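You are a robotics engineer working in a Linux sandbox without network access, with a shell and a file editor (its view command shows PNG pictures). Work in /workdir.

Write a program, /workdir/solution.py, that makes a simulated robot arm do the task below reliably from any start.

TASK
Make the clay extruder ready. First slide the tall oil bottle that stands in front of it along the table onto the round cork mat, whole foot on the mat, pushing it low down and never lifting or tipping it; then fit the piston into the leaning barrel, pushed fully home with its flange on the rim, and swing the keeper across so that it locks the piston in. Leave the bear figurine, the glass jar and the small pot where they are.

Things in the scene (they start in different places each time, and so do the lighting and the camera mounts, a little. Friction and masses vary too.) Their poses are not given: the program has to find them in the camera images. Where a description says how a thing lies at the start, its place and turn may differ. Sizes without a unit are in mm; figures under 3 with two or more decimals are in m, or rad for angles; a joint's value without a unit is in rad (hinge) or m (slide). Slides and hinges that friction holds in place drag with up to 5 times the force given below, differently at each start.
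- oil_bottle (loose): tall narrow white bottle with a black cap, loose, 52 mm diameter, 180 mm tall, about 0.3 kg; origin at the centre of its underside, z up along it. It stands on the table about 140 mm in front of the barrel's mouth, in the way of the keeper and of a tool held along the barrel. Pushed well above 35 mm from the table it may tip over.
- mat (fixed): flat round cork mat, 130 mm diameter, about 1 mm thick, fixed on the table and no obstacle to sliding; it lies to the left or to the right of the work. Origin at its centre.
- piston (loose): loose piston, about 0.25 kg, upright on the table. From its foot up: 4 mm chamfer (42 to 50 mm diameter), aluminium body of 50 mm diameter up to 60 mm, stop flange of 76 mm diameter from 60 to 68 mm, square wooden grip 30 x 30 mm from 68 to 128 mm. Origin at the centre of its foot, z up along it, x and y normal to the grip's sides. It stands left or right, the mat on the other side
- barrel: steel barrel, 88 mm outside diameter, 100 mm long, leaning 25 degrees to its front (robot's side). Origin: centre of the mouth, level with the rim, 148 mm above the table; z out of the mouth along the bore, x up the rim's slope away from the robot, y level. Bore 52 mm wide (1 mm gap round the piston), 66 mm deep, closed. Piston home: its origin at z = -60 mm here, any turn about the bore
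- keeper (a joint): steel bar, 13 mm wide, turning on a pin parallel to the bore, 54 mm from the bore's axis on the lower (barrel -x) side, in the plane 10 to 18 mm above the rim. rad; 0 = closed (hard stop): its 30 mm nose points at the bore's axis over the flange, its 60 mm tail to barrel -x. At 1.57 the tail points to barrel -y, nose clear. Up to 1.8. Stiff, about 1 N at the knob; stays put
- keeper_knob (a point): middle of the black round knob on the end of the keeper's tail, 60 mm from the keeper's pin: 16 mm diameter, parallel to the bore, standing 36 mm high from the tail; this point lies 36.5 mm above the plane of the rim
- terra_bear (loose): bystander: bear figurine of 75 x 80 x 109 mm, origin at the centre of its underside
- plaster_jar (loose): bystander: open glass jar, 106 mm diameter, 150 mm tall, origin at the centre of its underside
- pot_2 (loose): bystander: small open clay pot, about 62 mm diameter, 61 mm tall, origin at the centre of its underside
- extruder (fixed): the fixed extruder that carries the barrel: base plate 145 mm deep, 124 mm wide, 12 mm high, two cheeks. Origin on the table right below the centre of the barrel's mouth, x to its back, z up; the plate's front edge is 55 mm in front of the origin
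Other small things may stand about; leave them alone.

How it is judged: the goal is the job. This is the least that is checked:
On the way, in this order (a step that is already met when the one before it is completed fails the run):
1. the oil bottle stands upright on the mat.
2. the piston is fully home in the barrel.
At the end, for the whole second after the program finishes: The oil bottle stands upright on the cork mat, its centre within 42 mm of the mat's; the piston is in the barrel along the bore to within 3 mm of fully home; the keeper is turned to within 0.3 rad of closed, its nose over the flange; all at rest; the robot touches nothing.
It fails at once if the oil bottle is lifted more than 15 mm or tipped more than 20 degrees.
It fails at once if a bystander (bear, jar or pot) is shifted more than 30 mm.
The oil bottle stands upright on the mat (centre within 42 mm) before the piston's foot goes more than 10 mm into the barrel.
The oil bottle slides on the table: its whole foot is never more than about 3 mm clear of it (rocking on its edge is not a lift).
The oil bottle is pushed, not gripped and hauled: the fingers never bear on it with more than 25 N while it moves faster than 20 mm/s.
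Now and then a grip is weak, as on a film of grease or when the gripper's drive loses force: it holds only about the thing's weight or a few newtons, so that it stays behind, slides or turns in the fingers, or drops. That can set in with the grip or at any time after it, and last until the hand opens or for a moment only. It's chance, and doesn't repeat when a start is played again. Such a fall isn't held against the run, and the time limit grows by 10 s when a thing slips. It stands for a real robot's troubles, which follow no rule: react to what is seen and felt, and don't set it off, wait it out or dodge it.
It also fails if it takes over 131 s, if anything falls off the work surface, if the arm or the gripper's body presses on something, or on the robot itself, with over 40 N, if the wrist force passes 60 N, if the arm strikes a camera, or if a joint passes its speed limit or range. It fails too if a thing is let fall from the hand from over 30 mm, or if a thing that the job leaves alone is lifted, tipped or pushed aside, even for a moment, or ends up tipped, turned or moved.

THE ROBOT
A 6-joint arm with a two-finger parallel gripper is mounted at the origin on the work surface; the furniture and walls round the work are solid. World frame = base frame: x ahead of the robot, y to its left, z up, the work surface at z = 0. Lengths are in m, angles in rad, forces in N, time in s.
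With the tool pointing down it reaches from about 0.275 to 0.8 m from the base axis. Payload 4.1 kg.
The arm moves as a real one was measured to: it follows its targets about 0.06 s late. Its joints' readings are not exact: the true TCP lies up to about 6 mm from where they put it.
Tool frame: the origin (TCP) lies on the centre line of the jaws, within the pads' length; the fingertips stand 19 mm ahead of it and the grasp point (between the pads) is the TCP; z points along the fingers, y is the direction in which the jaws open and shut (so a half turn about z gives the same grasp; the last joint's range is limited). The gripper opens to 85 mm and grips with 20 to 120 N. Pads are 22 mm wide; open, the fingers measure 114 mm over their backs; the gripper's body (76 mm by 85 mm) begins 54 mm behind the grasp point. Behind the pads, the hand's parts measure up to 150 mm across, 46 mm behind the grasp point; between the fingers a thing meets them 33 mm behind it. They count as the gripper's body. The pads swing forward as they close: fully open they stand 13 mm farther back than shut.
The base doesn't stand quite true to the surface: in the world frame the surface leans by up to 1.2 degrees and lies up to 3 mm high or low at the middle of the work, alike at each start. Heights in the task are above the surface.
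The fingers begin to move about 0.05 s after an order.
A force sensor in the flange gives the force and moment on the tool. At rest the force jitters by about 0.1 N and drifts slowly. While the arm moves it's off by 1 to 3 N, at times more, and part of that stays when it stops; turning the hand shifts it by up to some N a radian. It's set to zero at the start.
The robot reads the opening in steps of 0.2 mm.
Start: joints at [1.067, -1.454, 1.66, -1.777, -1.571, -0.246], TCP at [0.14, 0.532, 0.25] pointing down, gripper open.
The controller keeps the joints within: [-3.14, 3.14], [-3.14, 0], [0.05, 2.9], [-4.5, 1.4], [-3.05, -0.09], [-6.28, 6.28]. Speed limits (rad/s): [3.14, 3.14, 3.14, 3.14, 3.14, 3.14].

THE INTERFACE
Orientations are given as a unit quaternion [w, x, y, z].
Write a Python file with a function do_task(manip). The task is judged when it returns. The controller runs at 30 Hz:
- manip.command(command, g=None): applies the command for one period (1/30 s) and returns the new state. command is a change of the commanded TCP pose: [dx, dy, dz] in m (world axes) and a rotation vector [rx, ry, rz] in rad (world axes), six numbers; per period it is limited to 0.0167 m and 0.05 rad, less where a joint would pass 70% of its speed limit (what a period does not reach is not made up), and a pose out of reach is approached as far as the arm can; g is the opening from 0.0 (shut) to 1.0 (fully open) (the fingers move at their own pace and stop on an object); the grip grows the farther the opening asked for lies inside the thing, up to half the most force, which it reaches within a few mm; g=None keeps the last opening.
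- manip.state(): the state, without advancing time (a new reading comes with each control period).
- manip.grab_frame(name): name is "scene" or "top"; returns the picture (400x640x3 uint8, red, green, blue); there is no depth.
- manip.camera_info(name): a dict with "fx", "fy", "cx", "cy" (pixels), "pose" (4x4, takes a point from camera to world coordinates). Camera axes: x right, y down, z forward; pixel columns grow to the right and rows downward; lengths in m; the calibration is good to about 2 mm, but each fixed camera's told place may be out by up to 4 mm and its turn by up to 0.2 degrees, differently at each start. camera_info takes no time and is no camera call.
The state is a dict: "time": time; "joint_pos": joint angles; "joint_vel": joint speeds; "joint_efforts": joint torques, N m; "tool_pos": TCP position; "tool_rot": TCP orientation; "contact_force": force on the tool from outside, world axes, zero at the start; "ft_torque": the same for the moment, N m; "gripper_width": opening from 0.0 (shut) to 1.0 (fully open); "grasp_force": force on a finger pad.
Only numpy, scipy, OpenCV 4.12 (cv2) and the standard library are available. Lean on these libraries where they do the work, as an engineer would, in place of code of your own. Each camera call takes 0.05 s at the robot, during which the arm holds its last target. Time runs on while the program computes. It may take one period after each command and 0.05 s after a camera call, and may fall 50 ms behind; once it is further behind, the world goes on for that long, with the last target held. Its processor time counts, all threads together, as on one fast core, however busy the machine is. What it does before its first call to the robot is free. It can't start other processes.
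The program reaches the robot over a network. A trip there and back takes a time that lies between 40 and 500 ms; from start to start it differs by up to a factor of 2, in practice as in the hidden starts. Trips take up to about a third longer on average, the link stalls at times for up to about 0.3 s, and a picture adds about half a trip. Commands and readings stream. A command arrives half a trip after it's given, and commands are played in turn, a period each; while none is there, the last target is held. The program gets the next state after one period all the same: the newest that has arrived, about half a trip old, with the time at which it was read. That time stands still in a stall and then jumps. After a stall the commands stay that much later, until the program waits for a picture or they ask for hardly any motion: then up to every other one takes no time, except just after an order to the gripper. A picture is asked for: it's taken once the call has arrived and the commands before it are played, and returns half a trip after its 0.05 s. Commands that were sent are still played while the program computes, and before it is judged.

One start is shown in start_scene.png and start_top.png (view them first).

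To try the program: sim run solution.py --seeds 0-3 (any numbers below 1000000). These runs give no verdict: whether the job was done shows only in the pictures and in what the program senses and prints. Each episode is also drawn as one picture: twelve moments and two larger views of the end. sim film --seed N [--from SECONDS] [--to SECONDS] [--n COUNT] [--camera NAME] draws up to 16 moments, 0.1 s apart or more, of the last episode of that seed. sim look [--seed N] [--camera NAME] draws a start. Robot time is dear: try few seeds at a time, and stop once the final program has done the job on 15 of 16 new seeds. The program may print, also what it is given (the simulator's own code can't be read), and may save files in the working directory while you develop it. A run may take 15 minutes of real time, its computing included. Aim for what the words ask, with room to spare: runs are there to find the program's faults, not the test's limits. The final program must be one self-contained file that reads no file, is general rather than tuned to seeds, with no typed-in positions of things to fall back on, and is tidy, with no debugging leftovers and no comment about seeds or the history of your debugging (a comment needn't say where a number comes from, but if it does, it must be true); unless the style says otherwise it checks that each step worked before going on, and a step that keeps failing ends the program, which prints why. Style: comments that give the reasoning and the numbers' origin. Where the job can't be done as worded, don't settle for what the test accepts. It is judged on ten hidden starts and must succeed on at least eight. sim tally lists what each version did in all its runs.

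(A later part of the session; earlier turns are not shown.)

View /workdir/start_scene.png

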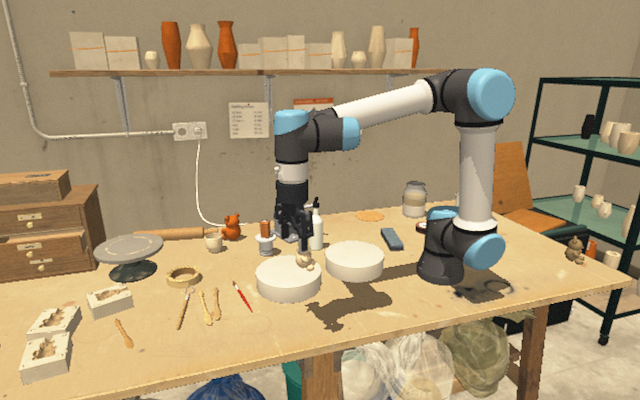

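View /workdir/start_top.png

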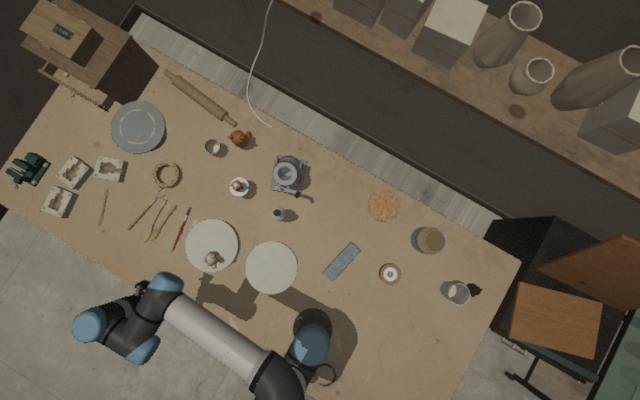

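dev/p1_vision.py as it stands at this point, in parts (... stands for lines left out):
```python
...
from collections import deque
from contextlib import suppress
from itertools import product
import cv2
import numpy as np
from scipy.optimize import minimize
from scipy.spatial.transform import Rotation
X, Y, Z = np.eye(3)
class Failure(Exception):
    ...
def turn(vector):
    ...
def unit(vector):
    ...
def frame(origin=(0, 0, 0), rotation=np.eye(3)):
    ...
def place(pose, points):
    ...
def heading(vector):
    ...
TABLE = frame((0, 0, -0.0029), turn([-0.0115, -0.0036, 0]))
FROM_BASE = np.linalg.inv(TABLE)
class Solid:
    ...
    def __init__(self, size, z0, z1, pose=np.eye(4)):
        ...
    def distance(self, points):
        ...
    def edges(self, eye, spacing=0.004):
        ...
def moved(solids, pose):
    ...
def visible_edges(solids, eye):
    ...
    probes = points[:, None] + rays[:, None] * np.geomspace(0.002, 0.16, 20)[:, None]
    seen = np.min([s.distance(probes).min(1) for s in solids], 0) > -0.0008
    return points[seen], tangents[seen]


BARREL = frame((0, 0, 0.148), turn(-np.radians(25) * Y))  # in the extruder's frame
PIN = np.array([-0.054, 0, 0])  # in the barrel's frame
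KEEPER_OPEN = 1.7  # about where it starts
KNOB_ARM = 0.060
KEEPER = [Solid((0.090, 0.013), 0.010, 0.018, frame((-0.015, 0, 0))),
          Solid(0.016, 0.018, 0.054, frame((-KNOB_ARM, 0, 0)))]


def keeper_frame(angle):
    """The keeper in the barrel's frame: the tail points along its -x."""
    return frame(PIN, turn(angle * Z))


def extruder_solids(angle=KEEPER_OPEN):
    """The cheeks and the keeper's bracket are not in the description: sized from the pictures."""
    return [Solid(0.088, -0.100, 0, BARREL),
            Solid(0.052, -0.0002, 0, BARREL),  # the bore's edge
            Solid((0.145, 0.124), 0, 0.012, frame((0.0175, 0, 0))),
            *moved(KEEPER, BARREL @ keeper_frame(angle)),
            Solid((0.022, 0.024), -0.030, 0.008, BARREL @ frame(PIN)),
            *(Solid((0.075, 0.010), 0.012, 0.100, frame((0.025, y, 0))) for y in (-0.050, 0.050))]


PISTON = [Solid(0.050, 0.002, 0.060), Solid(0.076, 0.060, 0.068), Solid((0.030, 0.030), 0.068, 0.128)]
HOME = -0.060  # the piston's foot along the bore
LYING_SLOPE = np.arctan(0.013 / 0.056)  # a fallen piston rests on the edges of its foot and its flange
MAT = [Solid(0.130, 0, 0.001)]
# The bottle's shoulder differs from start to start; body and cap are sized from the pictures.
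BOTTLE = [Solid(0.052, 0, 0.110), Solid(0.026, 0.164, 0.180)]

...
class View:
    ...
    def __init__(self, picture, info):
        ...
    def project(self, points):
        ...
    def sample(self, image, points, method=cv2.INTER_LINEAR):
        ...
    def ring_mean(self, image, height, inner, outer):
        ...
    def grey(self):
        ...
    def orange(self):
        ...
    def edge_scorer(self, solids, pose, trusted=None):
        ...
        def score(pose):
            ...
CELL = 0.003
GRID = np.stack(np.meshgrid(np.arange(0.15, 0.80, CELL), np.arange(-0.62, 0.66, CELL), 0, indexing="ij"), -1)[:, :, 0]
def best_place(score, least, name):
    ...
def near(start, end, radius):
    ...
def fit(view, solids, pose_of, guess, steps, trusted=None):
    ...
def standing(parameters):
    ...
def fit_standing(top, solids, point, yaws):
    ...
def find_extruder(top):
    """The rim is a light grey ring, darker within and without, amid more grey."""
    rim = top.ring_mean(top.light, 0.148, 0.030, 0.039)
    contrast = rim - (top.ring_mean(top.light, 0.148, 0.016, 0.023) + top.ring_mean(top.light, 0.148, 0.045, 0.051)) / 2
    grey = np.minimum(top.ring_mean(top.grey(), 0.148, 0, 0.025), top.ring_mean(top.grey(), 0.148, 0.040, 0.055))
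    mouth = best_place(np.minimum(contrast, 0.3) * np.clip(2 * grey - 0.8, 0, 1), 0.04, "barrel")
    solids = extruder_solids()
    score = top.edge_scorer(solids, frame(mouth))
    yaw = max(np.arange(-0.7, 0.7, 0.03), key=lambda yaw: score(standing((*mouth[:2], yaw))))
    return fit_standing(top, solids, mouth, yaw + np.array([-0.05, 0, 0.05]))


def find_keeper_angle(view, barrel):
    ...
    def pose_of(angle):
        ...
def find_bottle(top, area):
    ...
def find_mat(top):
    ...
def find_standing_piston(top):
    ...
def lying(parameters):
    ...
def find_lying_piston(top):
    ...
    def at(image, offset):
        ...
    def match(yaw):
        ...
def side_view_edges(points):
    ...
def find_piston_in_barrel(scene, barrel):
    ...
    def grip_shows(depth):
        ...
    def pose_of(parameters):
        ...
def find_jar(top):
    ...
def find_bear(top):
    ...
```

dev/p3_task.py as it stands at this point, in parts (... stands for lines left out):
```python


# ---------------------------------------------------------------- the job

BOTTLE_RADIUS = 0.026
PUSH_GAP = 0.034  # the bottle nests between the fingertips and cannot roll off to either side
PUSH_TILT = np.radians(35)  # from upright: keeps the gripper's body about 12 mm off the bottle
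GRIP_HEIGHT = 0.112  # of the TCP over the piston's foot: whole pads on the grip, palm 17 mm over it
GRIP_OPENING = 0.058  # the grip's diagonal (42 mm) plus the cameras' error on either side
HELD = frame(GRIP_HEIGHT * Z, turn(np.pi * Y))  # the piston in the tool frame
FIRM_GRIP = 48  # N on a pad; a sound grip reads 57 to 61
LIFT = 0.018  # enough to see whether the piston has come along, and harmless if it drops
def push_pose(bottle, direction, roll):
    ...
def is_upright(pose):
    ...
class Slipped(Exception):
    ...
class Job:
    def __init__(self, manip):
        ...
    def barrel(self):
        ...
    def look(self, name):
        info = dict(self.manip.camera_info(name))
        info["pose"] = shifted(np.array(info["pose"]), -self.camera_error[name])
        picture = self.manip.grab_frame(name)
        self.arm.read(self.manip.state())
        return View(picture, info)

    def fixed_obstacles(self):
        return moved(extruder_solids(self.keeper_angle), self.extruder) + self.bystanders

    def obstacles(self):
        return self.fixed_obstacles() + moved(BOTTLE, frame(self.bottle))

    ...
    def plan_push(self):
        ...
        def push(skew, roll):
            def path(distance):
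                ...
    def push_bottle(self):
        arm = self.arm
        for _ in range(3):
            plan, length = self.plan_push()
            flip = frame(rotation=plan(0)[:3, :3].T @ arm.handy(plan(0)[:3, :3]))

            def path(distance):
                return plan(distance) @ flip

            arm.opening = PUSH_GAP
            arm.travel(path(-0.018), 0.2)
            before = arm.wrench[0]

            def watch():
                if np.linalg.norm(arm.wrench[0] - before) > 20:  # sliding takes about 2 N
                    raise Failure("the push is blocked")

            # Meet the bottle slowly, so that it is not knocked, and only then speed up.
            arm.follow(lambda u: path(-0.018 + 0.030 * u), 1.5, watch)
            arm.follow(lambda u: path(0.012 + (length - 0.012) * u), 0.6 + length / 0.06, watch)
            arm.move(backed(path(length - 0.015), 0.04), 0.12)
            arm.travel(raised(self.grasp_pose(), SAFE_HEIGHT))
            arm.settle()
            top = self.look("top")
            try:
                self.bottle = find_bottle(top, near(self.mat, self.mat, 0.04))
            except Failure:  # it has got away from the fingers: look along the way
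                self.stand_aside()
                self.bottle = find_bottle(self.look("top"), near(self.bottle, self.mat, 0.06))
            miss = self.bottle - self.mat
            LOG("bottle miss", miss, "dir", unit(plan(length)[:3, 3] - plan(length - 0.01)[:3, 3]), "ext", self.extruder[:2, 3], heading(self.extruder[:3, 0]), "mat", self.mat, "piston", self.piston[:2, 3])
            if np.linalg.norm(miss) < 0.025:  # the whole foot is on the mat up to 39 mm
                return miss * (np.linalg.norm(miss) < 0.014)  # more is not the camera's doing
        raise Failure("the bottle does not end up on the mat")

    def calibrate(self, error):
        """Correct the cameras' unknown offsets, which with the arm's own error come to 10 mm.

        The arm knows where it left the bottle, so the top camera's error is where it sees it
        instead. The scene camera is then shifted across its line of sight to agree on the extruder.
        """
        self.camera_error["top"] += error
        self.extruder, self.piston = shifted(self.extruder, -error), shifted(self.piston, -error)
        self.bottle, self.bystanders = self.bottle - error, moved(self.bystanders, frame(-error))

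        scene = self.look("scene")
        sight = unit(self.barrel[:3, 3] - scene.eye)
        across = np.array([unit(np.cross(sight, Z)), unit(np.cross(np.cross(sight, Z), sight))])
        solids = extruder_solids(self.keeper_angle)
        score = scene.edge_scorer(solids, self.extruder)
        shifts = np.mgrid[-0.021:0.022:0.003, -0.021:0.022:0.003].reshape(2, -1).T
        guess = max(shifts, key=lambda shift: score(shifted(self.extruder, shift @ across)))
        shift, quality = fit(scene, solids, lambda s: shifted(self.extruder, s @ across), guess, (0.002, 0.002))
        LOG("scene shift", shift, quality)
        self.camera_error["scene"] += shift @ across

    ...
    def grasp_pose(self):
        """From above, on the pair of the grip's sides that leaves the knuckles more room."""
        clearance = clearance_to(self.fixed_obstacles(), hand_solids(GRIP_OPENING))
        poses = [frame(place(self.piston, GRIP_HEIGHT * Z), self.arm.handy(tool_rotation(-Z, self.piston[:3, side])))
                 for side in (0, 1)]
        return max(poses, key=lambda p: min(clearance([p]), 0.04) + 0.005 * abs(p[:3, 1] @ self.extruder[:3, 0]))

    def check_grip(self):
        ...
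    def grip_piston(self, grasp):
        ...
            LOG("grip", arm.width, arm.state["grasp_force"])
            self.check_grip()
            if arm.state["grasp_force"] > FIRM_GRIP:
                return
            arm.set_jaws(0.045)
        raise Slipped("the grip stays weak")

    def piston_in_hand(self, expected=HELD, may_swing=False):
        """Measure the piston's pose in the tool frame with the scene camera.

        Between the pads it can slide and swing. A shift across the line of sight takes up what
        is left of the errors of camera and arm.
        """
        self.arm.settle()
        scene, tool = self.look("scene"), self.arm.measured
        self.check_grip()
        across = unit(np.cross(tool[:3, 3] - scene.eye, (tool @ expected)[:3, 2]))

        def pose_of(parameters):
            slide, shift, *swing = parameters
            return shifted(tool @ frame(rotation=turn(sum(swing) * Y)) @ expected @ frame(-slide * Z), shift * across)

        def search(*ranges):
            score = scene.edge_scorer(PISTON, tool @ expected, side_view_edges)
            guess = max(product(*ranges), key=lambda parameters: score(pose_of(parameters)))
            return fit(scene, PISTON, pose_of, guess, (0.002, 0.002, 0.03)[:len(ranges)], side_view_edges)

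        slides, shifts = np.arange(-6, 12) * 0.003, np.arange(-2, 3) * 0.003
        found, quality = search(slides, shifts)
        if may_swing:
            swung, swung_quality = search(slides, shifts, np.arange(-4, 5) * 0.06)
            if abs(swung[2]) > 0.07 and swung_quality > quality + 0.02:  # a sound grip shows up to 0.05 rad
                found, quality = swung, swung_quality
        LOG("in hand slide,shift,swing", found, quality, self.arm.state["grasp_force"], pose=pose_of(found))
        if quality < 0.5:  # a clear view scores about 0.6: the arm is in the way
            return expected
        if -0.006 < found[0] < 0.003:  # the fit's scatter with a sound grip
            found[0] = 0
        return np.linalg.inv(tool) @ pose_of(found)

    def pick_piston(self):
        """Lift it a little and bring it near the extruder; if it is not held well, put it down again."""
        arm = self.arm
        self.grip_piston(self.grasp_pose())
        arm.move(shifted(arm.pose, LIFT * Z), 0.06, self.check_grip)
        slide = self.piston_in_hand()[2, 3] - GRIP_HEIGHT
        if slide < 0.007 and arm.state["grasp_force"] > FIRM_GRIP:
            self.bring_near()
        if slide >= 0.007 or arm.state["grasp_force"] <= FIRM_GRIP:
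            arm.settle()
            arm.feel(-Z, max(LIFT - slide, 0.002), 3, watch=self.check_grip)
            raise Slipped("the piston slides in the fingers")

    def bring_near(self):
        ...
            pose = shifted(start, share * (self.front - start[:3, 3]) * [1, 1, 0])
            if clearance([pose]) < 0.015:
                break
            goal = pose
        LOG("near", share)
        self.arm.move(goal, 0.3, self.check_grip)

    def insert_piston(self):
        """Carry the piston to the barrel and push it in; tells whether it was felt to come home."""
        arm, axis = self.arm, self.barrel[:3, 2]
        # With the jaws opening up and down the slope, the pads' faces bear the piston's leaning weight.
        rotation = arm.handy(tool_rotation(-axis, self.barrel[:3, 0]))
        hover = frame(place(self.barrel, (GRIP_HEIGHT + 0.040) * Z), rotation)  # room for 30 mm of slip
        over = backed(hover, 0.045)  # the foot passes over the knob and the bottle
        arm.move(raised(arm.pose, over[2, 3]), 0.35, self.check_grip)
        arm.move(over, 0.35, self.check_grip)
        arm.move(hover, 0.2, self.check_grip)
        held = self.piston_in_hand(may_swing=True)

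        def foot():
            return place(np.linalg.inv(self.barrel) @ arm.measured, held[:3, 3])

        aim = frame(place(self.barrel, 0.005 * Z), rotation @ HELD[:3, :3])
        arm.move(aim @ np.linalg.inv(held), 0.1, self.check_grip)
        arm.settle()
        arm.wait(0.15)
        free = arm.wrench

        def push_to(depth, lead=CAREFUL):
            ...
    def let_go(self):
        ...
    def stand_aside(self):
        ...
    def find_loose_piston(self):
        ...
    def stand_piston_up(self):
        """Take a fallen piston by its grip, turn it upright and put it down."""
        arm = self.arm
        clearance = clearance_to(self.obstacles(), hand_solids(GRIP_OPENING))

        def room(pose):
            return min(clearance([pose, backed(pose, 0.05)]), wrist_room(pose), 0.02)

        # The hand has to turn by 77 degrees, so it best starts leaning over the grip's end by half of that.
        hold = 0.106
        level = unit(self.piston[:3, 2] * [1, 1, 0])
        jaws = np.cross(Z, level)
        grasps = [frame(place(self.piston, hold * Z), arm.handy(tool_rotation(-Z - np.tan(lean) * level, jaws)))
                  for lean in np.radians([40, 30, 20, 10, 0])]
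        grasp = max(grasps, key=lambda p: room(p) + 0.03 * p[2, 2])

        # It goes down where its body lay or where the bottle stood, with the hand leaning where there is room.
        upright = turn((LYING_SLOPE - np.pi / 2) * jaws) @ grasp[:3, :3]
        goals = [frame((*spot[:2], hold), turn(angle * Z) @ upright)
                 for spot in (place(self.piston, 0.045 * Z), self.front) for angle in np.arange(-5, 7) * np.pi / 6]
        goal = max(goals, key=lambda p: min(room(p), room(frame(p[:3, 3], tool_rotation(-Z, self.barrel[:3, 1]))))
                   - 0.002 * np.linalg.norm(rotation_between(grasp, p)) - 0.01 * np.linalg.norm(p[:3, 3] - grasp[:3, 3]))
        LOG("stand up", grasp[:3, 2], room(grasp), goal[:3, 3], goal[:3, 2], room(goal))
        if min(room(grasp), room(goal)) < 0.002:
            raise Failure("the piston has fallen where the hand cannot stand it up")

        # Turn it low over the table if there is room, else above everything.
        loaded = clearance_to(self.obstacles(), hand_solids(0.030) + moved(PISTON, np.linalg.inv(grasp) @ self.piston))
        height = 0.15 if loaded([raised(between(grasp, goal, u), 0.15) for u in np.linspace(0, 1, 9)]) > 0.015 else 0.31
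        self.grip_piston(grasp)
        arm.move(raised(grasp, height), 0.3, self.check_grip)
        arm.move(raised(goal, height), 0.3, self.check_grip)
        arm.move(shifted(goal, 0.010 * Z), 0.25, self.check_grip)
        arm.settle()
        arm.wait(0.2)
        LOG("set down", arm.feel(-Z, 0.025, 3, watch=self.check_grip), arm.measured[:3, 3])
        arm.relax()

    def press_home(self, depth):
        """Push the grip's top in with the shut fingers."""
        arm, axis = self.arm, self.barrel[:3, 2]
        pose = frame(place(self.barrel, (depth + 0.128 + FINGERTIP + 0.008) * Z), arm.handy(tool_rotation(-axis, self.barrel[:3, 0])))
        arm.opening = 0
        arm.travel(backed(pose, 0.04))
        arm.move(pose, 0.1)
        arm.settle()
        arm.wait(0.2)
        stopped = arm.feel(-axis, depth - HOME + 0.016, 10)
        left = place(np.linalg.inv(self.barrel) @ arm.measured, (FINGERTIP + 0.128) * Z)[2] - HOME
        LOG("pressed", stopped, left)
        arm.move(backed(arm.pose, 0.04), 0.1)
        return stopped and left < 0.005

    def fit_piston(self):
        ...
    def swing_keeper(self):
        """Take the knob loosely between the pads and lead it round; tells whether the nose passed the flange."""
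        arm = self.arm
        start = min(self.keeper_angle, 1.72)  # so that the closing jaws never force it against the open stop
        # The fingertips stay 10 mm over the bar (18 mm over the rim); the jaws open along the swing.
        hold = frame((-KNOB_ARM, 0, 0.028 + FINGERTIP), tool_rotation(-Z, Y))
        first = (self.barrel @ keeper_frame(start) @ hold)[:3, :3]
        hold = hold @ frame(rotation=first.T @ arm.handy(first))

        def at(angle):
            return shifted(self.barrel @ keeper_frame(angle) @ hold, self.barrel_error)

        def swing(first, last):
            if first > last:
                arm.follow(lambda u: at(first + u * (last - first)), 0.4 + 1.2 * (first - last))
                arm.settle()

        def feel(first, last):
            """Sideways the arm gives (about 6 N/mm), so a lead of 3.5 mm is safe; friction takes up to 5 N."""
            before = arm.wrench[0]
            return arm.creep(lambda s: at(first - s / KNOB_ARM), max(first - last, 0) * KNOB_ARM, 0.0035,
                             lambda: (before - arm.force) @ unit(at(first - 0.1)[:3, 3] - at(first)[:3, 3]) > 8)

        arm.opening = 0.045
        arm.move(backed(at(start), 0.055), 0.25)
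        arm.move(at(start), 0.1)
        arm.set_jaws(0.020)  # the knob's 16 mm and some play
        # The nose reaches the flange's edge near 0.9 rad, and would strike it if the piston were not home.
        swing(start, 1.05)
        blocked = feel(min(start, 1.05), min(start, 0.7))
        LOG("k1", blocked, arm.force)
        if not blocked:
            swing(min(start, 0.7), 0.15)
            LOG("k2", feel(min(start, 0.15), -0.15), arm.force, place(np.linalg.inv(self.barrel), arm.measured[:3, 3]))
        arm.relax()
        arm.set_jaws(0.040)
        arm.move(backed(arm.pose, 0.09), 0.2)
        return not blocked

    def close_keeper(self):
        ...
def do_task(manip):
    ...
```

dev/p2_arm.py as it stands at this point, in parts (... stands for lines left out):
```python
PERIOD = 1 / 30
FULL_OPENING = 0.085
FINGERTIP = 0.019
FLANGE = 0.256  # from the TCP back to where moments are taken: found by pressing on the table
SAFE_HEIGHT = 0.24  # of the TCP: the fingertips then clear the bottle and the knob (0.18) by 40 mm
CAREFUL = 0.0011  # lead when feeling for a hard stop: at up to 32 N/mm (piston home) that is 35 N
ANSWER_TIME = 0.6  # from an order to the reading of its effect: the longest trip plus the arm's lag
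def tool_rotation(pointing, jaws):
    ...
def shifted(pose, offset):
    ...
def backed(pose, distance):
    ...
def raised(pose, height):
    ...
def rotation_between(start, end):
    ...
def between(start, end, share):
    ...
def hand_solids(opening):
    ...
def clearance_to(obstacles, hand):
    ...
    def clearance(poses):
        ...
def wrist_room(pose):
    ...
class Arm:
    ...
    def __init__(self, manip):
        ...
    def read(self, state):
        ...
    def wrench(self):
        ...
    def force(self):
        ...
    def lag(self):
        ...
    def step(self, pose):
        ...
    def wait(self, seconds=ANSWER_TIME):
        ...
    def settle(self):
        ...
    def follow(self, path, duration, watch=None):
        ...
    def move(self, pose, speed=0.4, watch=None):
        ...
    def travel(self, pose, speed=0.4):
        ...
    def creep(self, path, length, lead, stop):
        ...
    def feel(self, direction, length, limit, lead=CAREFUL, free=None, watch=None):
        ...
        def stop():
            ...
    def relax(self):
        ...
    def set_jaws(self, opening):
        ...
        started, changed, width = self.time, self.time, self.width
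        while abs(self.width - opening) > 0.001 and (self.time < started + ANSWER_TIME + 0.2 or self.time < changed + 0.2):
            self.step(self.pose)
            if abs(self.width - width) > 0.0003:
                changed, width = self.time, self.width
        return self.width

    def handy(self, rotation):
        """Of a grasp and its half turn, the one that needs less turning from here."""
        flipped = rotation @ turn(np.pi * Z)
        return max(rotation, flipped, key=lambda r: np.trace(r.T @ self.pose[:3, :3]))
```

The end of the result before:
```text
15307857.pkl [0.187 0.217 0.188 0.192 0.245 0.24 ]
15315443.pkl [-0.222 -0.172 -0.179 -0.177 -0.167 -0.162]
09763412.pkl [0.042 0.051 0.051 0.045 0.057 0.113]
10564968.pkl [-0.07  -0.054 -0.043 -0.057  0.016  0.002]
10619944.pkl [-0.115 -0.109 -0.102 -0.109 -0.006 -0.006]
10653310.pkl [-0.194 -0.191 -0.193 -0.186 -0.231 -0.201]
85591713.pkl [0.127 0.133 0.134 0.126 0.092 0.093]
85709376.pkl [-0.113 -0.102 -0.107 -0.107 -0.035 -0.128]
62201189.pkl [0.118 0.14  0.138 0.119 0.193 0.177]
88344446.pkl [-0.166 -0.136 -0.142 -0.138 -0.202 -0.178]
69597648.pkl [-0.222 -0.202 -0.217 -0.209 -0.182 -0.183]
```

```bash
cd /workdir; python3 - <<'E'
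import re
s=open('dev/p1_vision.py').read()+open('dev/p2_arm.py').read()+open('dev/p3_task.py').read()
def rep(a,b,n=1):
    global s
    assert s.count(a)>=1,a
    s=s.replace(a,b)
a=s.index("def extruder_solids");b=s.index("PISTON = [")
s=s[:a]+s[b:]
rep("KEEPER_OPEN = 1.7  # about where it starts\n","")
rep("PISTON = [",'''EXTRUDER = [Solid(0.088, -0.100, 0, BARREL),
            Solid(0.052, -0.0002, 0, BARREL),  # the bore's edge
            Solid((0.145, 0.124), 0, 0.012, frame((0.0175, 0, 0))),
            # The keeper's bracket and the cheeks are sized from the pictures.
            Solid((0.022, 0.024), -0.030, 0.008, BARREL @ frame(PIN)),
            *(Solid((0.075, 0.010), 0.012, 0.100, frame((0.025, y, 0))) for y in (-0.050, 0.050))]
PISTON = [''')
rep('''    solids = extruder_solids()
    score = top.edge_scorer(solids, frame(mouth))''','''    score = top.edge_scorer(EXTRUDER, frame(mouth))''')
rep("fit_standing(top, solids, mouth,","fit_standing(top, EXTRUDER, mouth,")
rep("moved(extruder_solids(self.keeper_angle), self.extruder)","moved(self.extruder_solids(), self.extruder)")
rep("        solids = extruder_solids(self.keeper_angle)","        solids = self.extruder_solids()")
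rep("    def fixed_obstacles(self):","    def extruder_solids(self):\n        return EXTRUDER + moved(KEEPER, BARREL @ keeper_frame(self.keeper_angle))\n\n    def fixed_obstacles(self):")
# half turns
a=s.index("    def handy(");b=s.index("# ---------------------------------------------------------------- the job")
s=s[:a]+'''    def winding(self, *poses):
        """Cost of going through the poses: the last joint's travel, and more if it ends near its limits."""
        start = angle = self.state["joint_pos"][5]
        for before, after in zip((self.measured, *poses), poses):
            angle += rotation_between(before, after) @ unit(before[:3, 2] + after[:3, 2])
            angle += heading(after[:3, 3]) - heading(before[:3, 3])  # it also has to undo the base's swing
        return abs(angle - start) + 3 * max(abs(angle) - 3.5, 0)

    def handy(self, pose):
        """Of a tool pose and its half turn, which grips alike, the one that is easier to reach."""
        return min(pose, pose @ frame(rotation=turn(np.pi * Z)), key=self.winding)


'''+s[b:]
rep("flip = frame(rotation=plan(0)[:3, :3].T @ arm.handy(plan(0)[:3, :3]))","flip = np.linalg.inv(plan(0)) @ arm.handy(plan(0))")
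rep('''[frame(place(self.piston, GRIP_HEIGHT * Z), self.arm.handy(tool_rotation(-Z, self.piston[:3, side])))
''','''[self.arm.handy(frame(place(self.piston, GRIP_HEIGHT * Z), tool_rotation(-Z, self.piston[:3, side])))
''')
rep('''        # With the jaws opening up and down the slope, the pads' faces bear the piston's leaning weight.
        rotation = arm.handy(tool_rotation(-axis, self.barrel[:3, 0]))
        hover = frame(place(self.barrel, (GRIP_HEIGHT + 0.040) * Z), rotation)  # room for 30 mm of slip
''','''        hover = self.along_bore(GRIP_HEIGHT + 0.040)  # leaves room for a piston that has slid down the pads
''')
rep("aim = frame(place(self.barrel, 0.005 * Z), rotation @ HELD[:3, :3])","aim = backed(hover @ HELD, 0.035)  # the piston in line with the bore, 5 mm over the rim")
rep("    def insert_piston(self):",'''    def along_bore(self, height):
        """The tool pointing into the bore from that height over the rim.

        With the jaws opening up and down the slope, the pads' faces bear the piston's leaning weight.
        """
        return self.arm.handy(self.barrel @ frame(height * Z, tool_rotation(-Z, X)))

    def insert_piston(self):''')
rep("pose = frame(place(self.barrel, (depth + 0.128 + FINGERTIP + 0.008) * Z), arm.handy(tool_rotation(-axis, self.barrel[:3, 0])))","pose = self.along_bore(depth + 0.128 + FINGERTIP + 0.008)")
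rep("frame(place(self.piston, hold * Z), arm.handy(tool_rotation(-Z - np.tan(lean) * level, jaws)))","arm.handy(frame(place(self.piston, hold * Z), tool_rotation(-Z - np.tan(lean) * level, jaws)))")
rep("- 0.002 * np.linalg.norm(rotation_between(grasp, p))","- 0.002 * arm.winding(grasp, p)")
rep('''        first = (self.barrel @ keeper_frame(start) @ hold)[:3, :3]
        hold = hold @ frame(rotation=first.T @ arm.handy(first))
''','''        keeper = self.barrel @ keeper_frame(start)
        hold = np.linalg.inv(keeper) @ arm.handy(keeper @ hold)
''')
rep("def piston_in_hand(self, expected=HELD, may_swing=False):","def piston_in_hand(self, expected=HELD, may_swing=False, least_match=0.35):")
rep("if quality < 0.5:  # a clear view scores about 0.6: the arm is in the way","if quality < least_match:")
rep("        slide = self.piston_in_hand()[2, 3] - GRIP_HEIGHT","        # Here the arm itself may hide the piston, so only a clear match (about 0.6) counts.\n        slide = self.piston_in_hand(least_match=0.52)[2, 3] - GRIP_HEIGHT")
rep('''LOG("set down", arm.feel(-Z, 0.025, 3, watch=self.check_grip), arm.measured[:3, 3])''','''if not arm.feel(-Z, 0.025, 3, watch=self.check_grip):
            raise Failure("the piston does not come down on the table")''')
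rep('''LOG("k2", feel(min(start, 0.15), -0.15), arm.force, place(np.linalg.inv(self.barrel), arm.measured[:3, 3]))''','''feel(min(start, 0.15), -0.15)  # up to the hard stop''')
s=re.sub(r'\n *LOG\(.*','',s)
open('solution.py','w').write(s)
E
cat -n solution.py | sed -n '255,900p'; awk 'length>120{print FILENAME": "FNR}' solution.py
```

```text
   255	    """A black cap above a white body."""
   256	    cap = top.ring_mean(top.light, 0.175, 0.015, 0.020) - top.ring_mean(top.light, 0.175, 0, 0.009)
   257	    body = top.ring_mean(top.grey(), 0.115, 0.012, 0.024)
   258	    point = best_place(cap * body * area, 0.15, "bottle")
   259	    return np.r_[fit(top, BOTTLE, standing, point[:2], (0.002, 0.002))[0], 0]
   260	
   261	
   262	def find_mat(top):
   263	    """A disc a little more orange than the table round it."""
   264	    cork = np.clip((top.warm + top.red) / 0.20, 0, 1)
   265	    inside = np.minimum(top.ring_mean(cork, 0, 0, 0.045), top.ring_mean(cork, 0, 0.050, 0.062))
   266	    point = best_place(inside - top.ring_mean(cork, 0, 0.068, 0.082), 0.2, "mat")
   267	    return np.r_[fit(top, MAT, standing, point[:2], (0.002, 0.002))[0], 0]
   268	
   269	
   270	def find_standing_piston(top):
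   271	    """An orange grip on a grey flange."""
   272	    grip = top.ring_mean(top.orange(), 0.115, 0.006, 0.017)
   273	    flange = top.ring_mean(top.grey(), 0.068, 0.026, 0.036)
   274	    point = best_place(grip * flange, 0.2, "piston")
   275	    return fit_standing(top, PISTON, point, np.arange(4) * np.pi / 8)
   276	
   277	
   278	def lying(parameters):
   279	    """Pose of a fallen piston, from the middle of its grip (x, y), its heading and its roll."""
   280	    x, y, yaw, roll = parameters
   281	    rotation = turn(yaw * Z) @ turn((np.pi / 2 - LYING_SLOPE) * Y) @ turn(roll * Z)
   282	    return frame((x, y, 0.046), rotation) @ frame(-0.098 * Z)
   283	
   284	
   285	def find_lying_piston(top):
   286	    """An orange grip with the grey flange and body in line with it."""
   287	    grip = top.ring_mean(top.orange(), 0.050, 0, 0.011).astype(np.float32)
   288	    metal = top.ring_mean(top.grey(), 0.040, 0, 0.007).astype(np.float32)
   289	
   290	    def at(image, offset):
   291	        return cv2.warpAffine(image, np.float32([[1, 0, -offset[1] / CELL], [0, 1, -offset[0] / CELL]]), image.shape[::-1])
   292	
   293	    def match(yaw):
   294	        along, across = turn(yaw * Z).T[:2]
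   295	        body = [at(metal, a * along + b * across) for a in (-0.050, -0.080) for b in (-0.014, 0.014)]
   296	        beside = [at(grip, 0.010 * along + b * across) for b in (-0.032, 0.032)]
   297	        return (np.minimum(at(grip, -0.010 * along), at(grip, 0.016 * along)) - np.max(beside, 0)) * np.min(body, 0)
   298	
   299	    yaw = max(np.arange(36) * np.pi / 18, key=lambda yaw: match(yaw).max())
   300	    point = best_place(match(yaw), 0.15, "fallen piston")
   301	    fits = [fit(top, PISTON, lying, (*point[:2], yaw, roll), (0.003, 0.003, 0.06, 0.2)) for roll in (0, np.pi / 4)]
   302	    return lying(max(fits, key=lambda found: found[1])[0])
   303	
   304	
   305	def side_view_edges(points):
   306	    """The piston's edges that a side view can rely on.
   307	
   308	    The fingers cover the upper grip, and the flange's two edges merge, where the upper one is the stronger.
   309	    """
   310	    return (points[:, 2] < 0.092) & (np.abs(points[:, 2] - 0.060) > 0.001)
   311	
   312	
   313	def find_piston_in_barrel(scene, barrel):
   314	    """How far the piston's foot is out along the bore, or None if its grip does not show there."""
   315	    def grip_shows(depth):
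   316	        heights = depth + np.array([0.085, 0.100, 0.115])
   317	        return scene.sample(scene.orange(), place(barrel, heights[:, None] * Z)).min()
   318	
   319	    def pose_of(parameters):
   320	        return barrel @ frame(parameters[0] * Z, turn(parameters[1] * Z))
   321	
   322	    above_rim = PISTON[1:]
   323	    score = scene.edge_scorer(above_rim, pose_of((HOME, 0)), side_view_edges)
   324	    depths = [depth for depth in np.arange(HOME - 0.004, -0.010, 0.002) if grip_shows(depth) > 0.5]
   325	    if not depths:
   326	        return None
   327	    guess = max(((depth, yaw) for depth in depths for yaw in (0, np.pi / 4)), key=lambda p: score(pose_of(p)))
   328	    found, quality = fit(scene, above_rim, pose_of, guess, (0.002, 0.2), side_view_edges)
   329	    return found[0] if quality > 0.4 else None
   330	
   331	
   332	def find_jar(top):
   333	    """The glass jar shows as a dull disc, a little darker than the table all round."""
   334	    sides = []
   335	    for angle in np.arange(12) * np.pi / 6:
   336	        outward = np.array([np.cos(angle), np.sin(angle), 0])
   337	        inner, outer = (top.sample(top.light, GRID + 0.11 * Z + r * outward) for r in (0.047, 0.060))
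   338	        sides.append(np.minimum(np.abs(outer - inner), 0.15))
   339	    inside = top.ring_mean(top.light, 0.11, 0, 0.045)
   340	    plain = top.ring_mean(top.grey() + top.orange(), 0.11, 0, 0.035) < 0.6
   341	    rough = top.ring_mean(np.abs(cv2.Laplacian(cv2.GaussianBlur(top.light, (0, 0), 1), -1)), 0.11, 0, 0.040)
   342	    return best_place((np.mean(sides, 0) - 2 * rough + 1) * (inside < -0.02) * plain, 0, "jar")
   343	
   344	
   345	def find_bear(top):
   346	    """The one big orange thing."""
   347	    return best_place(top.ring_mean(top.orange(), 0.07, 0, 0.030), 0, "bear")
   348	
   349	
   350	# ---------------------------------------------------------------- arm
   351	
   352	PERIOD = 1 / 30
   353	FULL_OPENING = 0.085
   354	FINGERTIP = 0.019
   355	FLANGE = 0.256  # from the TCP back to where moments are taken: found by pressing on the table
   356	SAFE_HEIGHT = 0.24  # of the TCP: the fingertips then clear the bottle and the knob (0.18) by 40 mm
   357	CAREFUL = 0.0011  # lead when feeling for a hard stop: at up to 32 N/mm (piston home) that is 35 N
   358	ANSWER_TIME = 0.6  # from an order to the reading of its effect: the longest trip plus the arm's lag
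   359	
   360	
   361	def tool_rotation(pointing, jaws):
   362	    """The tool pointing along one vector with its jaws opening as nearly as may be along another."""
   363	    x = unit(np.cross(jaws, pointing))
   364	    return np.c_[x, np.cross(unit(pointing), x), unit(pointing)]
   365	
   366	
   367	def shifted(pose, offset):
   368	    return frame(pose[:3, 3] + offset, pose[:3, :3])
   369	
   370	
   371	def backed(pose, distance):
   372	    """The tool drawn back along its own axis."""
   373	    return shifted(pose, -distance * pose[:3, 2])
   374	
   375	
   376	def raised(pose, height):
   377	    return shifted(pose, (height - pose[2, 3]) * Z)
   378	
   379	
   380	def rotation_between(start, end):
   381	    return Rotation.from_matrix(end[:3, :3] @ start[:3, :3].T).as_rotvec()
   382	
   383	
   384	def between(start, end, share):
   385	    """The pose that share of the straight way from start to end."""
   386	    return frame(start[:3, 3] + share * (end - start)[:3, 3], turn(share * rotation_between(start, end)) @ start[:3, :3])
   387	
   388	
   389	def hand_solids(opening):
   390	    """Fingers, knuckles (150 mm across when fully open), body and wrist, in the tool frame."""
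   391	    return [*(Solid((0.022, 0.015), -0.030, FINGERTIP, frame((0, side * (opening + 0.015) / 2, 0))) for side in (-1, 1)),
   392	            Solid((0.040, 0.115 + 0.41 * opening), -0.075, -0.030),
   393	            Solid((0.076, 0.085), -0.120, -0.054),
   394	            Solid(0.086, -0.270, -0.120)]
   395	
   396	
   397	def clearance_to(obstacles, hand):
   398	    """A function giving the least gap between the obstacles and the hand over some tool poses."""
   399	    on_hand, on_obstacles = (np.vstack([s.edges(3 * X, 0.012)[0] for s in group]) for group in (hand, obstacles))
   400	
   401	    def clearance(poses):
   402	        hand_points = np.vstack([place(pose, on_hand) for pose in poses])
   403	        obstacle_points = np.vstack([place(np.linalg.inv(pose), on_obstacles) for pose in poses])
   404	        return min(*(s.distance(hand_points).min() for s in obstacles),
   405	                   *(s.distance(obstacle_points).min() for s in hand))
   406	    return clearance
   407	
   408	
   409	def wrist_room(pose):
   410	    """How far the wrist is within its comfortable range: in reach, and well above the things on the table.
   411	
   412	    Its centre lies 0.356 behind the TCP; the next joint's housing hangs 0.1 from there, square to
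   413	    the tool in the arm's plane, and is the lowest part when the tool leans towards the base.
   414	    """
   415	    centre = backed(pose, 0.356)[:3, 3]
   416	    reach = np.linalg.norm(centre[:2])
   417	    housing = centre + 0.1 * unit(np.cross(np.cross(Z, centre), pose[:3, 2]))
   418	    return min(reach - 0.25, 0.80 - reach, housing[2] - 0.22)
   419	
   420	
   421	class Arm:
   422	    """Streams commands and keeps track of the commanded pose, which runs ahead of the readings."""
   423	
   424	    def __init__(self, manip):
   425	        self.manip = manip
   426	        self.readings = deque(maxlen=5)
   427	        self.read(manip.state())
   428	        self.pose = self.measured
   429	        self.opening = FULL_OPENING
   430	
   431	    def read(self, state):
   432	        self.state = state
   433	        self.time = state["time"]
   434	        self.width = state["gripper_width"] * FULL_OPENING
   435	        rotation = Rotation.from_quat(state["tool_rot"], scalar_first=True).as_matrix()
   436	        self.measured = FROM_BASE @ frame(state["tool_pos"], rotation)
   437	        self.readings.append(np.array([state["contact_force"], state["ft_torque"]]) @ TABLE[:3, :3])
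   438	
   439	    @property
   440	    def wrench(self):
   441	        """Force and moment (two rows), averaged over the last few readings."""
   442	        return np.mean(self.readings, 0)
   443	
   444	    @property
   445	    def force(self):
   446	        return self.readings[-1][0]
   447	
   448	    @property
   449	    def lag(self):
   450	        return np.linalg.norm(self.pose[:3, 3] - self.measured[:3, 3])
   451	
   452	    def step(self, pose):
   453	        change = np.array([pose[:3, 3] - self.pose[:3, 3], rotation_between(self.pose, pose)]) @ TABLE[:3, :3].T
   454	        self.pose = pose
   455	        # The controller drops what exceeds 0.0167 m or 0.05 rad a period, so split larger steps.
   456	        parts = int(max(np.linalg.norm(change, axis=1) / (0.016, 0.048))) + 1
   457	        for _ in range(parts):
   458	            self.read(self.manip.command(change.ravel() / parts, self.opening / FULL_OPENING))
   459	
   460	    def wait(self, seconds=ANSWER_TIME):
   461	        """Hold still, by the clock of the readings, which stops while the link stalls."""
   462	        end = self.time + seconds
   463	        while self.time < end:
   464	            self.step(self.pose)
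   465	
   466	    def settle(self):
   467	        """Wait until the readings show the arm at rest on its target (a contact may hold it a little off)."""
   468	        end = self.time + 1
   469	        while self.time < end and (self.lag > 0.0005 or np.abs(self.state["joint_vel"]).max() > 0.015):
   470	            self.step(self.pose)
   471	        if self.lag > 0.008:
   472	            raise Failure(f"the arm stays {self.lag * 1000:.0f} mm from its target")
   473	
   474	    def follow(self, path, duration, watch=None):
   475	        """Run along path(0..1), starting and stopping smoothly; watch is called at each period."""
   476	        count = int(np.ceil(duration / PERIOD))
   477	        for i in range(1, count + 1):
   478	            self.step(path(0.5 - 0.5 * np.cos(np.pi * i / count)))
   479	            if watch:
   480	                watch()
   481	
   482	    def move(self, pose, speed=0.4, watch=None):
   483	        """Go straight to pose, at a peak of speed, 1.2 rad/s and 1.5 m/s^2."""
   484	        start = self.pose
   485	        length, angle = np.linalg.norm((pose - start)[:3, 3]), np.linalg.norm(rotation_between(start, pose))
   486	        duration = np.pi * max(length / speed / 2, angle / 1.2 / 2, np.sqrt(length / 1.5 / 2), 0.05)
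   487	        self.follow(lambda u: between(start, pose, u), duration, watch)
   488	
   489	    def travel(self, pose, speed=0.4):
   490	        """Go up to the safe height, across, and down to pose."""
   491	        height = max(SAFE_HEIGHT, pose[2, 3])
   492	        if self.pose[2, 3] < SAFE_HEIGHT:
   493	            self.move(raised(self.pose, SAFE_HEIGHT))
   494	        self.move(raised(pose, height))
   495	        if pose[2, 3] < height:
   496	            self.move(pose, speed)
   497	
   498	    def creep(self, path, length, lead, stop):
   499	        """Feel along path(0..length) until stop(); tells whether something stopped it.
   500	
   501	        The arm is stiff and news of a contact comes late, so the
   502	        target is never let run more than lead ahead of the last reading: that bounds the force.
   503	        """
   504	        done, last_progress = 0, self.time
   505	        while not stop():
   506	            onward = unit(path(done + 0.001)[:3, 3] - path(done)[:3, 3])
   507	            ahead = (self.pose[:3, 3] - self.measured[:3, 3]) @ onward
   508	            if done >= length and (ahead < 0.0003 or self.time > last_progress + ANSWER_TIME):
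   509	                return False
   510	            if done < length and ahead < lead:
   511	                done, last_progress = min(done + lead / 10, length), self.time
   512	            elif self.time > last_progress + 1.5:
   513	                break
   514	            self.step(path(done))
   515	        return True
   516	
   517	    def feel(self, direction, length, limit, lead=CAREFUL, free=None, watch=None):
   518	        """Creep in a straight line until the force against the motion has grown by limit.
   519	
   520	        free is the force reading without contact; when it is given, the path yields to side forces.
   521	        """
   522	        start, give = self.pose, np.zeros(3)
   523	        before = self.wrench[0] if free is None else free
   524	
   525	        def stop():
   526	            if watch:
   527	                watch()
   528	            force = self.force - before
   529	            sideways = force - (force @ direction) * direction
   530	            size = np.linalg.norm(sideways)
   531	            if free is not None and size > 1.5:  # less may be the sensor's drift
   532	                # 0.15 mm/s per N: slow enough to stay stable with ANSWER_TIME of delay.
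   533	                give[:] += sideways / size * min(size - 1.5, 10) * 0.00015 * PERIOD
   534	            return -force @ direction > limit
   535	
   536	        return self.creep(lambda s: shifted(start, give + s * direction), length, lead, stop)
   537	
   538	    def relax(self):
   539	        """Take the load off a contact by putting the target where the arm is."""
   540	        self.move(frame(self.measured[:3, 3], self.pose[:3, :3]))
   541	
   542	    def set_jaws(self, opening):
   543	        """Open or close and wait until the fingers have arrived or stopped; gives their gap."""
   544	        self.opening = opening
< truncated lines 291-381 >
...):
   636	        return self.fixed_obstacles() + moved(BOTTLE, frame(self.bottle))
   637	
   638	    # ------------------------------------------------------------ bottle
   639	
   640	    def plan_push(self):
   641	        """A straight push, as a function of the distance pushed (negative: the run-up).
   642	
   643	        The fingertips hold the bottle over about 40 degrees either way, so the hand may start
   644	        up to 20 degrees askew, and it may lean sideways, to pass the piston and the knob.
   645	        """
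   646	        start, length, direction = self.bottle, np.linalg.norm(self.mat - self.bottle), unit(self.mat - self.bottle)
   647	        clearance = clearance_to(self.fixed_obstacles() + moved(PISTON, self.piston), hand_solids(PUSH_GAP))
   648	
   649	        def push(skew, roll):
   650	            def path(distance):
   651	                facing = turn(skew * np.clip(1 - distance / min(length, 0.10), 0, 1) * Z) @ direction
   652	                return push_pose(start + distance * (direction if distance > 0 else facing), facing, roll)
   653	            return path
   654	
   655	        plans = []
   656	        for skew in np.radians([0, -10, 10, -20, 20]):
   657	            for roll in np.radians([0, -8, 8, -15, 15]):
   658	                path = push(skew, roll)
   659	                poses = [path(d) for d in np.linspace(-0.018, min(length, 0.18), 7)]
   660	                gap = clearance(poses + [shifted(poses[0], h * Z) for h in (0.04, 0.08, 0.12)])
   661	                plans.append((min(gap, 0.025) - 0.01 * (abs(skew) + abs(roll)), gap, path, skew, roll))
   662	                if not skew and not roll and gap > 0.025:
   663	                    return path, length
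   664	        _, gap, path, skew, roll = max(plans, key=lambda plan: plan[0])
   665	        if gap < 0.004:
   666	            raise Failure("there is no room behind the bottle to push it")
   667	        return path, length
   668	
   669	    def push_bottle(self):
   670	        arm = self.arm
   671	        for _ in range(3):
   672	            plan, length = self.plan_push()
   673	            flip = np.linalg.inv(plan(0)) @ arm.handy(plan(0))
   674	
   675	            def path(distance):
   676	                return plan(distance) @ flip
   677	
   678	            arm.opening = PUSH_GAP
   679	            arm.travel(path(-0.018), 0.2)
   680	            before = arm.wrench[0]
   681	
   682	            def watch():
   683	                if np.linalg.norm(arm.wrench[0] - before) > 20:  # sliding takes about 2 N
   684	                    raise Failure("the push is blocked")
   685	
   686	            # Meet the bottle slowly, so that it is not knocked, and only then speed up.
   687	            arm.follow(lambda u: path(-0.018 + 0.030 * u), 1.5, watch)
   688	            arm.follow(lambda u: path(0.012 + (length - 0.012) * u), 0.6 + length / 0.06, watch)
   689	            arm.move(backed(path(length - 0.015), 0.04), 0.12)
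   690	            arm.travel(raised(self.grasp_pose(), SAFE_HEIGHT))
   691	            arm.settle()
   692	            top = self.look("top")
   693	            try:
   694	                self.bottle = find_bottle(top, near(self.mat, self.mat, 0.04))
   695	            except Failure:  # it has got away from the fingers: look along the way
   696	                self.stand_aside()
   697	                self.bottle = find_bottle(self.look("top"), near(self.bottle, self.mat, 0.06))
   698	            miss = self.bottle - self.mat
   699	            if np.linalg.norm(miss) < 0.025:  # the whole foot is on the mat up to 39 mm
   700	                return miss * (np.linalg.norm(miss) < 0.014)  # more is not the camera's doing
   701	        raise Failure("the bottle does not end up on the mat")
   702	
   703	    def calibrate(self, error):
   704	        """Correct the cameras' unknown offsets, which with the arm's own error come to 10 mm.
   705	
   706	        The arm knows where it left the bottle, so the top camera's error is where it sees it
   707	        instead. The scene camera is then shifted across its line of sight to agree on the extruder.
   708	        """
   709	        self.camera_error["top"] += error
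   710	        self.extruder, self.piston = shifted(self.extruder, -error), shifted(self.piston, -error)
   711	        self.bottle, self.bystanders = self.bottle - error, moved(self.bystanders, frame(-error))
   712	
   713	        scene = self.look("scene")
   714	        sight = unit(self.barrel[:3, 3] - scene.eye)
   715	        across = np.array([unit(np.cross(sight, Z)), unit(np.cross(np.cross(sight, Z), sight))])
   716	        solids = self.extruder_solids()
   717	        score = scene.edge_scorer(solids, self.extruder)
   718	        shifts = np.mgrid[-0.021:0.022:0.003, -0.021:0.022:0.003].reshape(2, -1).T
   719	        guess = max(shifts, key=lambda shift: score(shifted(self.extruder, shift @ across)))
   720	        shift, quality = fit(scene, solids, lambda s: shifted(self.extruder, s @ across), guess, (0.002, 0.002))
   721	        self.camera_error["scene"] += shift @ across
   722	
   723	    # ------------------------------------------------------------ piston
   724	
   725	    def grasp_pose(self):
   726	        """From above, on the pair of the grip's sides that leaves the knuckles more room."""
   727	        clearance = clearance_to(self.fixed_obstacles(), hand_solids(GRIP_OPENING))
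   728	        poses = [self.arm.handy(frame(place(self.piston, GRIP_HEIGHT * Z), tool_rotation(-Z, self.piston[:3, side])))
   729	                 for side in (0, 1)]
   730	        return max(poses, key=lambda p: min(clearance([p]), 0.04) + 0.005 * abs(p[:3, 1] @ self.extruder[:3, 0]))
   731	
   732	    def check_grip(self):
   733	        if self.arm.width < 0.024:  # the grip is 30 mm thick
   734	            raise Slipped("the piston has left the fingers")
   735	
   736	    def grip_piston(self, grasp):
   737	        """Close on the grip; if the fingers do not get their full force (about 57 N), take it anew."""
   738	        arm = self.arm
   739	        arm.opening = GRIP_OPENING
   740	        arm.travel(backed(grasp, 0.05))
   741	        arm.move(grasp, 0.15)
   742	        for _ in range(3):
   743	            arm.set_jaws(0.015)
   744	            self.check_grip()
   745	            if arm.state["grasp_force"] > FIRM_GRIP:
   746	                return
   747	            arm.set_jaws(0.045)
   748	        raise Slipped("the grip stays weak")
   749	
   750	    def piston_in_hand(self, expected=HELD, may_swing=False, least_match=0.35):
   751	        """Measure the piston's pose in the tool frame with the scene camera.
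   752	
   753	        Between the pads it can slide and swing. A shift across the line of sight takes up what
   754	        is left of the errors of camera and arm.
   755	        """
   756	        self.arm.settle()
   757	        scene, tool = self.look("scene"), self.arm.measured
   758	        self.check_grip()
   759	        across = unit(np.cross(tool[:3, 3] - scene.eye, (tool @ expected)[:3, 2]))
   760	
   761	        def pose_of(parameters):
   762	            slide, shift, *swing = parameters
   763	            return shifted(tool @ frame(rotation=turn(sum(swing) * Y)) @ expected @ frame(-slide * Z), shift * across)
   764	
   765	        def search(*ranges):
   766	            score = scene.edge_scorer(PISTON, tool @ expected, side_view_edges)
   767	            guess = max(product(*ranges), key=lambda parameters: score(pose_of(parameters)))
   768	            return fit(scene, PISTON, pose_of, guess, (0.002, 0.002, 0.03)[:len(ranges)], side_view_edges)
   769	
   770	        slides, shifts = np.arange(-6, 12) * 0.003, np.arange(-2, 3) * 0.003
   771	        found, quality = search(slides, shifts)
   772	        if may_swing:
   773	            swung, swung_quality = search(slides, shifts, np.arange(-4, 5) * 0.06)
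   774	            if abs(swung[2]) > 0.07 and swung_quality > quality + 0.02:  # a sound grip shows up to 0.05 rad
   775	                found, quality = swung, swung_quality
   776	        if quality < least_match:
   777	            return expected
   778	        if -0.006 < found[0] < 0.003:  # the fit's scatter with a sound grip
   779	            found[0] = 0
   780	        return np.linalg.inv(tool) @ pose_of(found)
   781	
   782	    def pick_piston(self):
   783	        """Lift it a little and bring it near the extruder; if it is not held well, put it down again."""
   784	        arm = self.arm
   785	        self.grip_piston(self.grasp_pose())
   786	        arm.move(shifted(arm.pose, LIFT * Z), 0.06, self.check_grip)
   787	        # Here the arm itself may hide the piston, so only a clear match (about 0.6) counts.
   788	        slide = self.piston_in_hand(least_match=0.52)[2, 3] - GRIP_HEIGHT
   789	        if slide < 0.007 and arm.state["grasp_force"] > FIRM_GRIP:
   790	            self.bring_near()
   791	        if slide >= 0.007 or arm.state["grasp_force"] <= FIRM_GRIP:
   792	            arm.settle()
   793	            arm.feel(-Z, max(LIFT - slide, 0.002), 3, watch=self.check_grip)
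   794	            raise Slipped("the piston slides in the fingers")
   795	
   796	    def bring_near(self):
   797	        """Carry the piston low towards the front of the extruder, as far as there is room.
   798	
   799	        Were it to drop from high up near the table's edge, it could go over it.
   800	        """
   801	        clearance = clearance_to(self.obstacles(), hand_solids(0.030) + moved(PISTON, HELD))
   802	        start = goal = self.arm.pose
   803	        for share in np.linspace(0.1, 1, 10):
   804	            pose = shifted(start, share * (self.front - start[:3, 3]) * [1, 1, 0])
   805	            if clearance([pose]) < 0.015:
   806	                break
   807	            goal = pose
   808	        self.arm.move(goal, 0.3, self.check_grip)
   809	
   810	    def along_bore(self, height):
   811	        """The tool pointing into the bore from that height over the rim.
   812	
   813	        With the jaws opening up and down the slope, the pads' faces bear the piston's leaning weight.
   814	        """
   815	        return self.arm.handy(self.barrel @ frame(height * Z, tool_rotation(-Z, X)))
   816	
   817	    def insert_piston(self):
   818	        """Carry the piston to the barrel and push it in; tells whether it was felt to come home."""
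   819	        arm, axis = self.arm, self.barrel[:3, 2]
   820	        hover = self.along_bore(GRIP_HEIGHT + 0.040)  # leaves room for a piston that has slid down the pads
   821	        over = backed(hover, 0.045)  # the foot passes over the knob and the bottle
   822	        arm.move(raised(arm.pose, over[2, 3]), 0.35, self.check_grip)
   823	        arm.move(over, 0.35, self.check_grip)
   824	        arm.move(hover, 0.2, self.check_grip)
   825	        held = self.piston_in_hand(may_swing=True)
   826	
   827	        def foot():
   828	            return place(np.linalg.inv(self.barrel) @ arm.measured, held[:3, 3])
   829	
   830	        aim = backed(hover @ HELD, 0.035)  # the piston in line with the bore, 5 mm over the rim
   831	        arm.move(aim @ np.linalg.inv(held), 0.1, self.check_grip)
   832	        arm.settle()
   833	        arm.wait(0.15)
   834	        free = arm.wrench
   835	
   836	        def push_to(depth, lead=CAREFUL):
   837	            stopped = arm.feel(-axis, max(foot()[2] - depth, 0), 6, lead, free[0], self.check_grip)
   838	            return stopped
   839	
   840	        # The chamfer catches up to 5 mm of error. If the foot sticks on it or lands on the rim,
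   841	        # the moment tells on which side: hop away from there.
   842	        for _ in range(8):
   843	            if push_to(-0.011, 0.0014):
   844	                arm.wait()
   845	                force, moment = arm.wrench - free
   846	                if force @ axis > 4:
   847	                    moment -= np.cross(arm.measured[:3, :3] @ (held[:3, 3] + FLANGE * Z), force)  # about the foot
   848	                    arm.move(shifted(arm.pose, 0.003 * axis), 0.02)
   849	                    arm.move(shifted(arm.pose, -0.003 * unit(np.cross(axis, moment))), 0.02)
   850	                    arm.settle()
   851	                continue
   852	            # With a weak grip the hand may just have slid down a piston that stands on the rim.
   853	            slide = self.piston_in_hand(held)[2, 3] - held[2, 3]
   854	            held = shifted(held, slide * Z * (abs(slide) > 0.005))
   855	            if foot()[2] < -0.008:
   856	                break
   857	        else:
   858	            raise Failure("the piston does not find the bore")
   859	
   860	        # A piston still in the fingers cannot have slid by more than 32 mm, so up to there
   861	        # no hard stop can come and the lead may be longer.
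   862	        push_to(HOME + 0.032, 0.004)
   863	        for _ in range(4):
   864	            stopped = push_to(HOME - 0.005)
   865	            if foot()[2] < HOME + 0.025:  # near enough to let go of it
   866	                break
   867	            arm.wait()
   868	            arm.move(shifted(arm.measured, 0.002 * axis), 0.02)  # jammed: take up the bore's own direction
   869	            arm.settle()
   870	        else:
   871	            raise Failure("the piston jams in the bore")
   872	        felt_home = stopped and abs(foot()[2] - HOME) < 0.0035
   873	        if felt_home:
   874	            self.barrel_error = self.barrel[:3, :3] @ (foot() - HOME * Z)
   875	        arm.relax()
   876	        return felt_home
   877	
   878	    def let_go(self):
   879	        self.arm.set_jaws(0.050)
   880	        self.arm.move(backed(self.arm.pose, 0.06), 0.15)
   881	
   882	    def stand_aside(self):
   883	        """Swing round the base to where the arm started, out of both cameras' way."""
   884	        arm = self.arm
   885	        arm.move(raised(arm.pose, max(arm.pose[2, 3], SAFE_HEIGHT)))
   886	        start = arm.pose
   887	        swing = heading(self.aside) - heading(start[:3, 3])
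   888	        end = frame(turn(-swing * Z) @ self.aside, tool_rotation(-Z, start[:3, 1]))
   889	        arm.follow(lambda u: frame(rotation=turn(u * swing * Z)) @ between(start, end, u), max(1.5, 2 * abs(swing)))
   890	        arm.settle()
   891	
   892	    def find_loose_piston(self):
   893	        """After a slip: find it on the table, standing or lying, once it has stopped rolling."""
   894	        last = None
   895	        for _ in range(8):
   896	            top, found = self.look("top"), []
   897	            for find in (find_standing_piston, find_lying_piston):
   898	                with suppress(Failure):
   899	                    pose = find(top)
   900	                    found.append((top.edge_scorer(PISTON, pose)(pose), pose))
solution.py: 291
solution.py: 386
solution.py: 391
solution.py: 546
```

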